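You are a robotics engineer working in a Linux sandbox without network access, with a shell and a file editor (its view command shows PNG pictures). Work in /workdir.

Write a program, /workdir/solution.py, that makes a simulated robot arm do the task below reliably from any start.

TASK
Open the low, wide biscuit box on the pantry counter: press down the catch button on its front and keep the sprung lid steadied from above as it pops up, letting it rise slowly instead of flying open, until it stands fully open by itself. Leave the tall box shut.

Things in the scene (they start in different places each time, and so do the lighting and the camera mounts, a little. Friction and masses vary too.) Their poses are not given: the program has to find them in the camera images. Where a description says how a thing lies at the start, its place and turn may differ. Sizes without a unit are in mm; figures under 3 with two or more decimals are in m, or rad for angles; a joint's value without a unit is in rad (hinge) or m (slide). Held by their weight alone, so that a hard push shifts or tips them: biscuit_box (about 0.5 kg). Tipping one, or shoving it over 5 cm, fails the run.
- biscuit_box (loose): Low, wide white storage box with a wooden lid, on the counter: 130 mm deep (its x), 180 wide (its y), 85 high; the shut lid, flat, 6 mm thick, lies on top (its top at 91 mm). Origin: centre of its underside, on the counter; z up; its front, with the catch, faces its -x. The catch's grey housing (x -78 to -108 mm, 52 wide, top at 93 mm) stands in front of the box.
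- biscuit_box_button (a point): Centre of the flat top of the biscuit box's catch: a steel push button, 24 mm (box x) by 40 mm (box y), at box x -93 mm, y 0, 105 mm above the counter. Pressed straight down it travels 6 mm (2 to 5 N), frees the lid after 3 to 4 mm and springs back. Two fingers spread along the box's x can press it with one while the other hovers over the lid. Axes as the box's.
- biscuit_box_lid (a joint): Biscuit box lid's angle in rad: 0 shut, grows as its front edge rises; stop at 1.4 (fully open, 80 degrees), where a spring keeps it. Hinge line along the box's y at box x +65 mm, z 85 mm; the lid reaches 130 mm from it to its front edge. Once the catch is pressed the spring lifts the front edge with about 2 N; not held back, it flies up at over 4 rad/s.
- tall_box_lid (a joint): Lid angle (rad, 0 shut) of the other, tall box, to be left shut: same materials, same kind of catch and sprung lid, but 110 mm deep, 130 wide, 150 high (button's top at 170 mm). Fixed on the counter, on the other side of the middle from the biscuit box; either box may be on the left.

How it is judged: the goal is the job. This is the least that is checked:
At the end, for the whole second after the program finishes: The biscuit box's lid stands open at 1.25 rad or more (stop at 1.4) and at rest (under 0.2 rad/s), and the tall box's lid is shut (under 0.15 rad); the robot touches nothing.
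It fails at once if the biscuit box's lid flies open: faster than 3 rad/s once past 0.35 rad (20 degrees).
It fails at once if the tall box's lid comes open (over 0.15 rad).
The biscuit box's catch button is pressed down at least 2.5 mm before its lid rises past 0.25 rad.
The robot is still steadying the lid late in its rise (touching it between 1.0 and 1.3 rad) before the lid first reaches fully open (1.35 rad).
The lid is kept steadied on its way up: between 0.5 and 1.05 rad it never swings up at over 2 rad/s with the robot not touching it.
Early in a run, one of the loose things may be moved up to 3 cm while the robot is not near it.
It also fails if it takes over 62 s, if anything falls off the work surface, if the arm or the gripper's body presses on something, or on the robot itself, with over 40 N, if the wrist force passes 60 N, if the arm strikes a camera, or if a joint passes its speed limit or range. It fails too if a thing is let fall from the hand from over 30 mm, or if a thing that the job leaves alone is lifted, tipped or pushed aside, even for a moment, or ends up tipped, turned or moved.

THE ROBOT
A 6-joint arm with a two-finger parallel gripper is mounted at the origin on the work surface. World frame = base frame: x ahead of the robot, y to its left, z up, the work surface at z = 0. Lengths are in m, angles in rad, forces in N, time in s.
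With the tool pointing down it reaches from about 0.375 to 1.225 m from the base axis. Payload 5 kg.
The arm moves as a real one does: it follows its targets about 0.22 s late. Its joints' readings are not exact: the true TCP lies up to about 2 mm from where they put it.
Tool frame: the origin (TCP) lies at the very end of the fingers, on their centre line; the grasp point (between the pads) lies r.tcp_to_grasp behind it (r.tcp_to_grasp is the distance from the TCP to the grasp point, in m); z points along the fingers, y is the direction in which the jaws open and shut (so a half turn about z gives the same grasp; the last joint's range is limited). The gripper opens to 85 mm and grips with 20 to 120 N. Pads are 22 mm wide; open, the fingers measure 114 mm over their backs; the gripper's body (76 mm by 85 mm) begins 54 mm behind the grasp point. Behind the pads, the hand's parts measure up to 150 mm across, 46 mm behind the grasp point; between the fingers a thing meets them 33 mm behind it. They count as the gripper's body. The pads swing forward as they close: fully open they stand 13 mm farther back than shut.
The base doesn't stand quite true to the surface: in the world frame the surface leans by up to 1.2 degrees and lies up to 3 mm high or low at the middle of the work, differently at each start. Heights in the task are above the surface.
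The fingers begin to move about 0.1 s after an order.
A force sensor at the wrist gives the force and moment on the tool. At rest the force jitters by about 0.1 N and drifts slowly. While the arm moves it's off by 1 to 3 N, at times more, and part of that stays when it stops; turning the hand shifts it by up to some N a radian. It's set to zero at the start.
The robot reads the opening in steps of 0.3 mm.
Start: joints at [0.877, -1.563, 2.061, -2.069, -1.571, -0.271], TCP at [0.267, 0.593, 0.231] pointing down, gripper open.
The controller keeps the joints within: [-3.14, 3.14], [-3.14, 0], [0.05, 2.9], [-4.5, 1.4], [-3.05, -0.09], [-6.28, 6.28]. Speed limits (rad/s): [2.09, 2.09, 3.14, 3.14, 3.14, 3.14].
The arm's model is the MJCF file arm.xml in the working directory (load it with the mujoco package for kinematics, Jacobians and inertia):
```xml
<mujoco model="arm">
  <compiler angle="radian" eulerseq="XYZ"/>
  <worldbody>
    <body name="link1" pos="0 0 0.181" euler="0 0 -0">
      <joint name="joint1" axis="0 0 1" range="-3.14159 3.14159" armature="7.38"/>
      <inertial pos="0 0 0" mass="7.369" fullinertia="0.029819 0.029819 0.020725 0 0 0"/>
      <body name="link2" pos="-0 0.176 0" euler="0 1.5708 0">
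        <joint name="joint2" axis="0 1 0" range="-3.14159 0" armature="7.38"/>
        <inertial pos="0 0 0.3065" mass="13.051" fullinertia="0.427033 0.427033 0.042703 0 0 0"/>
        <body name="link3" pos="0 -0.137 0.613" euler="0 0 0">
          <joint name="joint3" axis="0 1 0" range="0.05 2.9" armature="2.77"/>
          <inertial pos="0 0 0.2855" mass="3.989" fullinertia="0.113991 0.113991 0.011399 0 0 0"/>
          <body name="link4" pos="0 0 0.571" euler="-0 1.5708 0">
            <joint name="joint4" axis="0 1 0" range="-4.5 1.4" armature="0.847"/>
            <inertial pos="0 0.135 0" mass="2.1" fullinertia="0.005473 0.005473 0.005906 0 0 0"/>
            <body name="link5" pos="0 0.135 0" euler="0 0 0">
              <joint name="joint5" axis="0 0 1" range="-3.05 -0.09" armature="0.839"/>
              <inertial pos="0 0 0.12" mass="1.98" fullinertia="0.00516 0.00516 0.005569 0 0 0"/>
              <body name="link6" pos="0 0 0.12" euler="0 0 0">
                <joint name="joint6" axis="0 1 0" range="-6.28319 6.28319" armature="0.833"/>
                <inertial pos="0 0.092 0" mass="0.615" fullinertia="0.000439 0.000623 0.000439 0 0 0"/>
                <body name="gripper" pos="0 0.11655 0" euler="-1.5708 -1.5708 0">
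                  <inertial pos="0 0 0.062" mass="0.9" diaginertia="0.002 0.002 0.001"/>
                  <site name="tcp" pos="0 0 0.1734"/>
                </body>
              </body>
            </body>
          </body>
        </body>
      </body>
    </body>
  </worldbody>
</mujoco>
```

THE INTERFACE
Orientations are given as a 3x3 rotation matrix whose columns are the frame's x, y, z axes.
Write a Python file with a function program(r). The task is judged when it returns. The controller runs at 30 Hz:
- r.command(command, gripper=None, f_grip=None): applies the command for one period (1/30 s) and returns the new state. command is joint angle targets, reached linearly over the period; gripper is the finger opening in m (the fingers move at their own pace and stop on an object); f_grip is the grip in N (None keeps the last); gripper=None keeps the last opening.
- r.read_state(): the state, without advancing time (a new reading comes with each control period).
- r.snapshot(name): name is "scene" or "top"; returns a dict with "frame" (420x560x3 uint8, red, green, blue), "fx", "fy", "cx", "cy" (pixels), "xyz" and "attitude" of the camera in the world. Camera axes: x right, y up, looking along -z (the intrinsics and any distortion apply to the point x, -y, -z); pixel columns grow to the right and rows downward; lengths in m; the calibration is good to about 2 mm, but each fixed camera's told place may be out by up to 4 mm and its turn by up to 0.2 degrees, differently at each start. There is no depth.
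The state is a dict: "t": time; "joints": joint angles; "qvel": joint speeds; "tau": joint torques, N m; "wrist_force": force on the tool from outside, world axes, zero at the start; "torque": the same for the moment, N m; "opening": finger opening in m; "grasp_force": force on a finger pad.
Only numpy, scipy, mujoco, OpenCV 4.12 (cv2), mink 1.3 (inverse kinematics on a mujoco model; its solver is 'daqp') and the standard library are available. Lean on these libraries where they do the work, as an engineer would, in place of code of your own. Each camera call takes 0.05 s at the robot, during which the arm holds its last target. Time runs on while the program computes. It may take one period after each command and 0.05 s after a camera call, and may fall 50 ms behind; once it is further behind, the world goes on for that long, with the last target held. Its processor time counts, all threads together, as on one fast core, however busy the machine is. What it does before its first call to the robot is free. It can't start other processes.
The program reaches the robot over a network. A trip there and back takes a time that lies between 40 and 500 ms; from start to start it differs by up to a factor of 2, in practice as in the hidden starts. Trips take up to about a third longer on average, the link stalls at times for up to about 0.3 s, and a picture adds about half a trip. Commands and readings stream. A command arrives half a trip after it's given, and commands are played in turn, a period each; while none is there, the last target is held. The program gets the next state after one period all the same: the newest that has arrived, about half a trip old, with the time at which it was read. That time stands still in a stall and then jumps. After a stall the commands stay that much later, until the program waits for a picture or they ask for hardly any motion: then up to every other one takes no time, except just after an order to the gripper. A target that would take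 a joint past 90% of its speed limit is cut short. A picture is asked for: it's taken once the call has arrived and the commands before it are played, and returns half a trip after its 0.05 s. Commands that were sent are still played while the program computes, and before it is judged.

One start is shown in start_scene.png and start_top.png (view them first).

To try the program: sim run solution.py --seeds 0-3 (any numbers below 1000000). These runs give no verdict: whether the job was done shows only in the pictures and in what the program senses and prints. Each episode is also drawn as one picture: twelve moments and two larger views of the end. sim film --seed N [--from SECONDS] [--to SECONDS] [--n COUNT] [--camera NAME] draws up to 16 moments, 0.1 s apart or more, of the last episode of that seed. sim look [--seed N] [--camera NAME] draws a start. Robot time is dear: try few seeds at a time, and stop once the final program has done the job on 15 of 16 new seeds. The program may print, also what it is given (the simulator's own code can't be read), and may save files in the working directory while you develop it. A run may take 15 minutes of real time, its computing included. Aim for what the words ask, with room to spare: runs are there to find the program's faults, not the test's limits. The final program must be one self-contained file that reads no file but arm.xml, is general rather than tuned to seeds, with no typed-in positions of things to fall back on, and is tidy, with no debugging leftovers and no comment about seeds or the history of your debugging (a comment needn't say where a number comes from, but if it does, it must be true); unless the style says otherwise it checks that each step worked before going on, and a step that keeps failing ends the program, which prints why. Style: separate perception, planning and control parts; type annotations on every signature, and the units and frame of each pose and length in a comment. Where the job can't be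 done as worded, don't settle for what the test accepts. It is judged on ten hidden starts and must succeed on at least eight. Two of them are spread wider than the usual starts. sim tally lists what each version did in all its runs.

View /workdir/start_scene.png

View /workdir/start_top.png

```bash
cd /workdir; ls -la; cat arm.xml; sim --help; nproc; python -V
```

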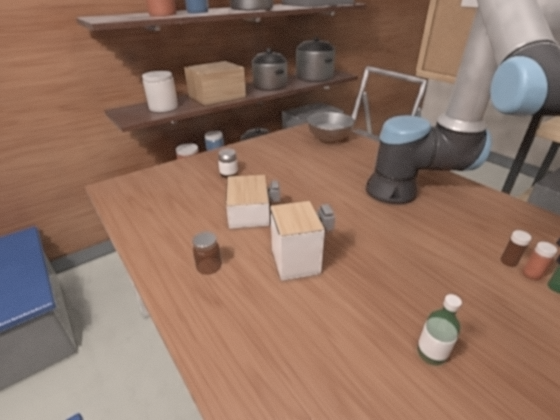

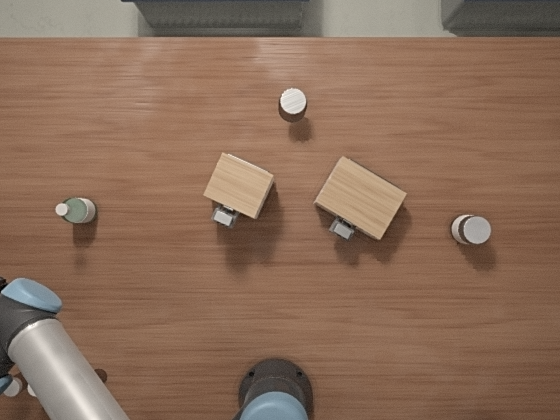

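```text
total 596
drwxr-xr-x  3 agent agent   4096 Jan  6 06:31 .
drwxr-xr-x 23 root  root    4096 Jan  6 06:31 ..
-rw-r--r--  1 agent agent   1916 Jan  1  1970 arm.xml
drwxr-xr-x  2 agent agent   4096 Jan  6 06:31 pics
-rw-r--r--  1 agent agent 287650 Jan  1  1970 start_scene.png
-rw-r--r--  1 agent agent 301926 Jan  1  1970 start_top.png
<mujoco model="arm">
  <compiler angle="radian" eulerseq="XYZ"/>
  <worldbody>
    <body name="link1" pos="0 0 0.181" euler="0 0 -0">
      <joint name="joint1" axis="0 0 1" range="-3.14159 3.14159" armature="7.38"/>
      <inertial pos="0 0 0" mass="7.369" fullinertia="0.029819 0.029819 0.020725 0 0 0"/>
      <body name="link2" pos="-0 0.176 0" euler="0 1.5708 0">
        <joint name="joint2" axis="0 1 0" range="-3.14159 0" armature="7.38"/>
        <inertial pos="0 0 0.3065" mass="13.051" fullinertia="0.427033 0.427033 0.042703 0 0 0"/>
        <body name="link3" pos="0 -0.137 0.613" euler="0 0 0">
          <joint name="joint3" axis="0 1 0" range="0.05 2.9" armature="2.77"/>
          <inertial pos="0 0 0.2855" mass="3.989" fullinertia="0.113991 0.113991 0.011399 0 0 0"/>
          <body name="link4" pos="0 0 0.571" euler="-0 1.5708 0">
            <joint name="joint4" axis="0 1 0" range="-4.5 1.4" armature="0.847"/>
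            <inertial pos="0 0.135 0" mass="2.1" fullinertia="0.005473 0.005473 0.005906 0 0 0"/>
            <body name="link5" pos="0 0.135 0" euler="0 0 0">
              <joint name="joint5" axis="0 0 1" range="-3.05 -0.09" armature="0.839"/>
              <inertial pos="0 0 0.12" mass="1.98" fullinertia="0.00516 0.00516 0.005569 0 0 0"/>
              <body name="link6" pos="0 0 0.12" euler="0 0 0">
                <joint name="joint6" axis="0 1 0" range="-6.28319 6.28319" armature="0.833"/>
                <inertial pos="0 0.092 0" mass="0.615" fullinertia="0.000439 0.000623 0.000439 0 0 0"/>
                <body name="gripper" pos="0 0.11655 0" euler="-1.5708 -1.5708 0">
                  <inertial pos="0 0 0.062" mass="0.9" diaginertia="0.002 0.002 0.001"/>
                  <site name="tcp" pos="0 0 0.1734"/>
                </body>
              </body>
            </body>
          </body>
        </body>
      </body>
    </body>
  </worldbody>
</mujoco>usage: sim [-h] {run,look,film,tally} ...

positional arguments:
  {run,look,film,tally}

options:
  -h, --help            show this help message and exit
4
Python 3.13.15
```

```bash
cd /workdir; sim run --help; sim look --help; sim film --help; for s in 0 1 2; do sim look --seed $s; done; ls pics
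```

```text
usage: sim run [-h] [--seeds SEEDS] [--film] program

positional arguments:
  program

options:
  -h, --help     show this help message and exit
  --seeds SEEDS
  --film
usage: sim look [-h] [--seed SEED] [--camera CAMERA]

options:
  -h, --help       show this help message and exit
  --seed SEED
  --camera CAMERA
usage: sim film [-h] [--seed SEED] [--from START] [--to STOP] [--n N]
                [--camera CAMERA]

options:
  -h, --help       show this help message and exit
  --seed SEED
  --from START
  --to STOP
  --n N
  --camera CAMERA
picture: /workdir/pics/look_1.png
picture: /workdir/pics/look_2.png
picture: /workdir/pics/look_3.png
look_1.png
look_2.png
look_3.png
```

View /workdir/pics/look_1.png

View /workdir/pics/look_2.png

View /workdir/pics/look_3.png

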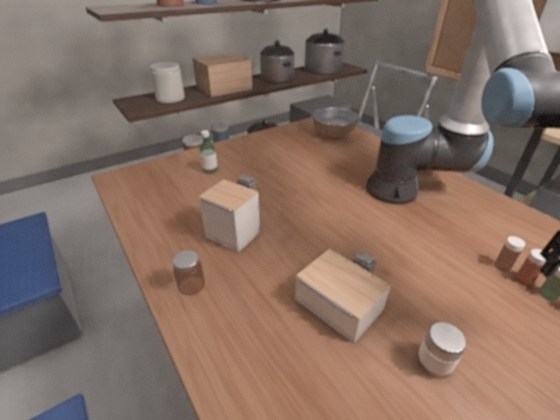

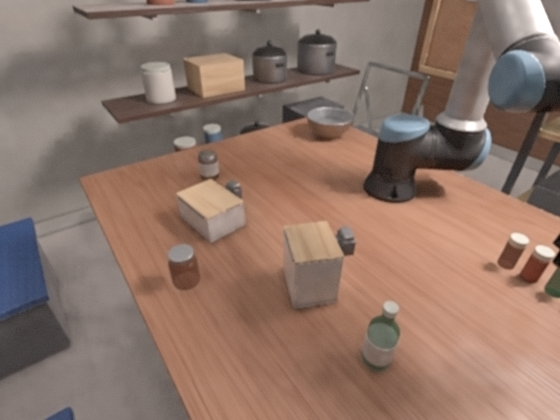

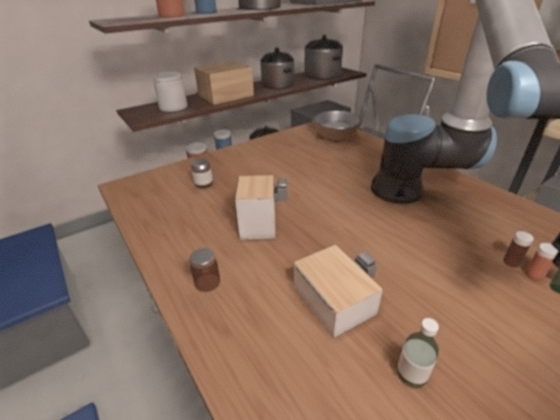

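```bash
cd /workdir; mkdir -p data dev; cat > dev/grab.py <<'E'
import pickle, time, os, numpy as np
def program(r):
    s0=r.read_state()
    out={'top':[], 'scene':[]}
    for k in range(2):
        for n in out:
            out[n].append(r.snapshot(n)); print(n, r.read_state()['t'])
    i=len(os.listdir('/workdir/data'))
    pickle.dump(out,open(f'/workdir/data/s{i}_{os.getpid()}.pkl','wb'))
    print(i,{k:v for k,v in out['top'][0].items() if k!='frame'})
    print({k:v for k,v in out['scene'][0].items() if k!='frame'})
    print(s0, r.tcp_to_grasp, [a for a in dir(r) if a[0]!='_'])
E
sim run dev/grab.py --seeds 0-5; ls data
```

```text
seed 0: ran (3.72 s)
  peaks (forces smoothed over 0.04 s; joint_speed as a share of its limit): {'wrist_N': 0.04, 'joint_speed': 0.0}
  printed:
    top 0.3917
    scene 1.0083
    top 1.575
    scene 2.2
    2 {'fx': 565.2269649373583, 'fy': 565.2269649373583, 'cx': 276.54261722723857, 'cy': 203.46248160848816, 'xyz': array([ 0.42381541, -0.04034478,  1.43017424]), 'attitude': array([[-0.0059368 ,  0.99786316, -0.06506813],
           [-0.99993929, -0.00652797, -0.00887658],
           [-0.00928238,  0.06501148,  0.99784134]])}
    {'fx': 339.97206666570423, 'fy': 339.97206666570423, 'cx': 279.6509522659121, 'cy': 211.06944118959345, 'xyz': array([0.95594248, 0.64964727, 0.71473648]), 'attitude': array([[-0.82779472, -0.32973218,  0.45390812],
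           [ 0.56086118, -0.50627973,  0.65506914],
           [ 0.01380711,  0.79684222,  0.60402967]])}
    {'t': 0.0, 'joints': array([ 0.87699516, -1.56330239,  2.06120932, -2.06879828, -1.57080036,
           -0.27101279]), 'qvel': array([ 0.00063155, -0.00057229, -0.00143312,  0.00042608, -0.00224174,
            0.00031409]), 'tau': array([-5.64846498e-03, -4.27095525e+01, -4.12364335e+01, -4.16128470e+00,
           -3.53813736e-02,  2.66807676e-02]), 'wrist_force': array([0., 0., 0.]), 'torque': array([-6.04332893e-05, -8.50315688e-04,  5.14364803e-04]), 'grasp_force': 0.0, 'opening': 0.085544} 0.0187 ['MotionError', 'command', 'read_state', 'snapshot', 'tcp_to_grasp']
seed 1: ran (3.28 s)
  peaks (forces smoothed over 0.04 s; joint_speed as a share of its limit): {'wrist_N': 0.03, 'joint_speed': 0.0}
  printed:
    top 0.35
    scene 0.7583
    top 1.3583
    scene 1.8417
    0 {'fx': 565.2269649373583, 'fy': 565.2269649373583, 'cx': 276.54261722723857, 'cy': 203.46248160848816, 'xyz': array([ 0.43232695, -0.01301468,  1.4515343 ]), 'attitude': array([[-2.02343185e-02,  9.98158761e-01, -5.71809512e-02],
           [-9.99795265e-01, -2.02013270e-02,  1.15500442e-03],
           [-2.25331061e-06,  5.71926150e-02,  9.98363163e-01]])}
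    {'fx': 339.97206666570423, 'fy': 339.97206666570423, 'cx': 279.6509522659121, 'cy': 211.06944118959345, 'xyz': array([0.96860492, 0.63629124, 0.65983027]), 'attitude': array([[-0.81323828, -0.32405707,  0.4833534 ],
           [ 0.58162167, -0.47969477,  0.65696968],
           [ 0.01896643,  0.81540171,  0.57858477]])}
    {'t': 0.0, 'joints': array([ 0.87700102, -1.56329714,  2.06120077, -2.06880413, -1.57079885,
           -0.27099708]), 'qvel': array([-7.21240734e-05,  2.45615325e-04, -2.54454818e-04, -2.04572566e-04,
            1.27065883e-03,  6.03379301e-04]), 'tau': array([-8.47223098e-01, -4.13181440e+01, -4.16427721e+01, -4.19170247e+00,
            2.87061186e-02,  6.19244665e-02]), 'wrist_force': array([0., 0., 0.]), 'torque': array([0.00985564, 0.00657005, 0.00371371]), 'grasp_force': 0.0, 'opening': 0.085544} 0.0187 ['MotionError', 'command', 'read_state', 'snapshot', 'tcp_to_grasp']
seed 2: ran (3.75 s)
  peaks (forces smoothed over 0.04 s; joint_speed as a share of its limit): {'wrist_N': 0.04, 'joint_speed': 0.0}
  printed:
    top 0.3833
    scene 1.0167
    top 1.6
    scene 2.275
    1 {'fx': 565.2269649373583, 'fy': 565.2269649373583, 'cx': 276.54261722723857, 'cy': 203.46248160848816, 'xyz': array([ 0.4128509 , -0.01685648,  1.45260001]), 'attitude': array([[ 0.01488302,  0.99721077, -0.07313812],
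           [-0.99984831,  0.01550437,  0.00793521],
           [ 0.00904703,  0.07300892,  0.99729025]])}
    {'fx': 339.97206666570423, 'fy': 339.97206666570423, 'cx': 279.6509522659121, 'cy': 211.06944118959345, 'xyz': array([0.97318026, 0.6524269 , 0.70291928]), 'attitude': array([[-0.82082609, -0.35011113,  0.45129451],
           [ 0.57092963, -0.47960971,  0.66634367],
           [-0.01684911,  0.80460967,  0.59356498]])}
    {'t': 0.0, 'joints': array([ 0.87700901, -1.56329687,  2.06120476, -2.06879871, -1.57080535,
           -0.27099237]), 'qvel': array([-0.00025701, -0.00042045,  0.00079568,  0.00035951,  0.00067576,
           -0.00073137]), 'tau': array([ 2.07266720e-01, -4.31945990e+01, -4.11334958e+01, -4.15269537e+00,
           -2.65805201e-02, -4.79295755e-02]), 'wrist_force': array([0., 0., 0.]), 'torque': array([-0.0001513 ,  0.00143181,  0.00107972]), 'grasp_force': 0.0, 'opening': 0.085544} 0.0187 ['MotionError', 'command', 'read_state', 'snapshot', 'tcp_to_grasp']
seed 3: ran (4.08 s)
  peaks (forces smoothed over 0.04 s; joint_speed as a share of its limit): {'wrist_N': 0.03, 'joint_speed': 0.0}
  printed:
    top 0.4917
    scene 1.1167
    top 1.8917
    scene 2.575
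    3 {'fx': 565.2269649373583, 'fy': 565.2269649373583, 'cx': 276.54261722723857, 'cy': 203.46248160848816, 'xyz': array([ 0.40238596, -0.02198115,  1.4506247 ]), 'attitude': array([[ 0.02355659,  0.99769382, -0.06365635],
           [-0.99962947,  0.02263796, -0.01511411],
           [-0.0136382 ,  0.0639888 ,  0.99785742]])}
    {'fx': 339.97206666570423, 'fy': 339.97206666570423, 'cx': 279.6509522659121, 'cy': 211.06944118959345, 'xyz': array([0.96034142, 0.64219409, 0.70431596]), 'attitude': array([[-0.82011773, -0.35733682,  0.44689741],
           [ 0.57187796, -0.48589356,  0.66095616],
           [-0.0190394 ,  0.79763265,  0.60284298]])}
    {'t': 0.0, 'joints': array([ 0.87700335, -1.56329801,  2.06119904, -2.06879926, -1.57079077,
           -0.27100017]), 'qvel': array([-0.00087134,  0.00040493, -0.0004839 ,  0.00074873, -0.00141457,
           -0.00030702]), 'tau': array([ 1.04671472e+00, -4.35992199e+01, -4.10506169e+01, -4.06933728e+00,
            4.13764318e-02, -9.58290870e-03]), 'wrist_force': array([0., 0., 0.]), 'torque': array([-0.0077588 ,  0.00121524,  0.00591473]), 'grasp_force': 0.0, 'opening': 0.085544} 0.0187 ['MotionError', 'command', 'read_state', 'snapshot', 'tcp_to_grasp']
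seed 4: ran (3.85 s)
  peaks (forces smoothed over 0.04 s; joint_speed as a share of its limit): {'wrist_N': 0.03, 'joint_speed': 0.0}
  printed:
    top 0.45
    scene 1.1333
    top 1.7333
    scene 2.2833
    5 {'fx': 565.2269649373583, 'fy': 565.2269649373583, 'cx': 276.54261722723857, 'cy': 203.46248160848816, 'xyz': array([ 0.42605519, -0.02227801,  1.45858256]), 'attitude': array([[ 0.01325012,  0.99777803, -0.06529492],
           [-0.99986971,  0.01261921, -0.01006547],
           [-0.00921913,  0.06541979,  0.99781524]])}
    {'fx': 339.97206666570423, 'fy': 339.97206666570423, 'cx': 279.6509522659121, 'cy': 211.06944118959345, 'xyz': array([0.98010007, 0.67433937, 0.68656457]), 'attitude': array([[-8.07611306e-01, -3.34702824e-01,  4.85528576e-01],
           [ 5.89714643e-01, -4.59471281e-01,  6.64170748e-01],
           [ 7.86612215e-04,  8.22715116e-01,  5.68453357e-01]])}
    {'t': 0.0, 'joints': array([ 0.87700243, -1.56329693,  2.06120314, -2.06879469, -1.57079769,
           -0.2710005 ]), 'qvel': array([ 1.54315718e-04,  2.35515912e-04,  5.38629475e-05, -6.59708269e-04,
            3.07833074e-04,  3.61182997e-04]), 'tau': array([-6.10474608e-01, -4.15214722e+01, -4.16694178e+01, -4.17425057e+00,
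           -8.76164807e-02, -3.63692408e-02]), 'wrist_force': array([0., 0., 0.]), 'torque': array([ 0.00137635, -0.00257423,  0.01204615]), 'grasp_force': 0.0, 'opening': 0.085544} 0.0187 ['MotionError', 'command', 'read_state', 'snapshot', 'tcp_to_grasp']
seed 5: ran (3.69 s)
  peaks (forces smoothed over 0.04 s; joint_speed as a share of its limit): {'wrist_N': 0.03, 'joint_speed': 0.0}
  printed:
    top 0.5
    scene 1.0917
    top 1.625
    scene 2.2
    4 {'fx': 565.2269649373583, 'fy': 565.2269649373583, 'cx': 276.54261722723857, 'cy': 203.46248160848816, 'xyz': array([ 0.41773694, -0.02687968,  1.44083962]), 'attitude': array([[-0.01485935,  0.99807042, -0.06028801],
           [-0.99988746, -0.01495683, -0.00116605],
           [-0.00206551,  0.0602639 ,  0.99818034]])}
    {'fx': 339.97206666570423, 'fy': 339.97206666570423, 'cx': 279.6509522659121, 'cy': 211.06944118959345, 'xyz': array([0.96132345, 0.63212429, 0.70167699]), 'attitude': array([[-0.84074663, -0.30226182,  0.44920251],
           [ 0.54059929, -0.51454917,  0.66557612],
           [ 0.02995853,  0.80241943,  0.596008  ]])}
    {'t': 0.0, 'joints': array([ 0.87700369, -1.56330313,  2.06120141, -2.0688084 , -1.57079651,
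           -0.2710079 ]), 'qvel': array([ 0.00021381,  0.00094148, -0.0004192 , -0.00078772,  0.00042943,
           -0.0001476 ]), 'tau': array([-1.56723710e-02, -4.33679299e+01, -4.12122990e+01, -4.09526527e+00,
           -1.14549693e-01,  3.10582081e-02]), 'wrist_force': array([0., 0., 0.]), 'torque': array([-0.01159311, -0.00407742, -0.00098905]), 'grasp_force': 0.0, 'opening': 0.085544} 0.0187 ['MotionError', 'command', 'read_state', 'snapshot', 'tcp_to_grasp']
6 run
s0_1049.pkl
s1_1048.pkl
s2_1047.pkl
s3_1050.pkl
s4_1802.pkl
s5_1799.pkl
```

```bash
cd /workdir; cat > dev/view.py <<'E'
import pickle,glob,cv2,numpy as np
fs=sorted(glob.glob('data/s*.pkl'))
T=[pickle.load(open(f,'rb')) for f in fs]
im=np.vstack([np.hstack([cv2.resize(t['top'][0]['frame'][100:300,130:450],None,fx=2,fy=2,interpolation=cv2.INTER_CUBIC) for t in T[i:i+2]]) for i in (0,2,4)])
cv2.imwrite('pics/tops.png',im[...,::-1])
t=T[2]
a=cv2.resize(t['scene'][0]['frame'][160:360,180:420],None,fx=5,fy=5,interpolation=cv2.INTER_CUBIC)
cv2.imwrite('pics/z.png',a[...,::-1])
print(t['top'][0].keys())
E
python dev/view.py
```

View /workdir/pics/tops.png

View /workdir/pics/z.png

```text
dict_keys(['frame', 'fx', 'fy', 'cx', 'cy', 'xyz', 'attitude'])
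```

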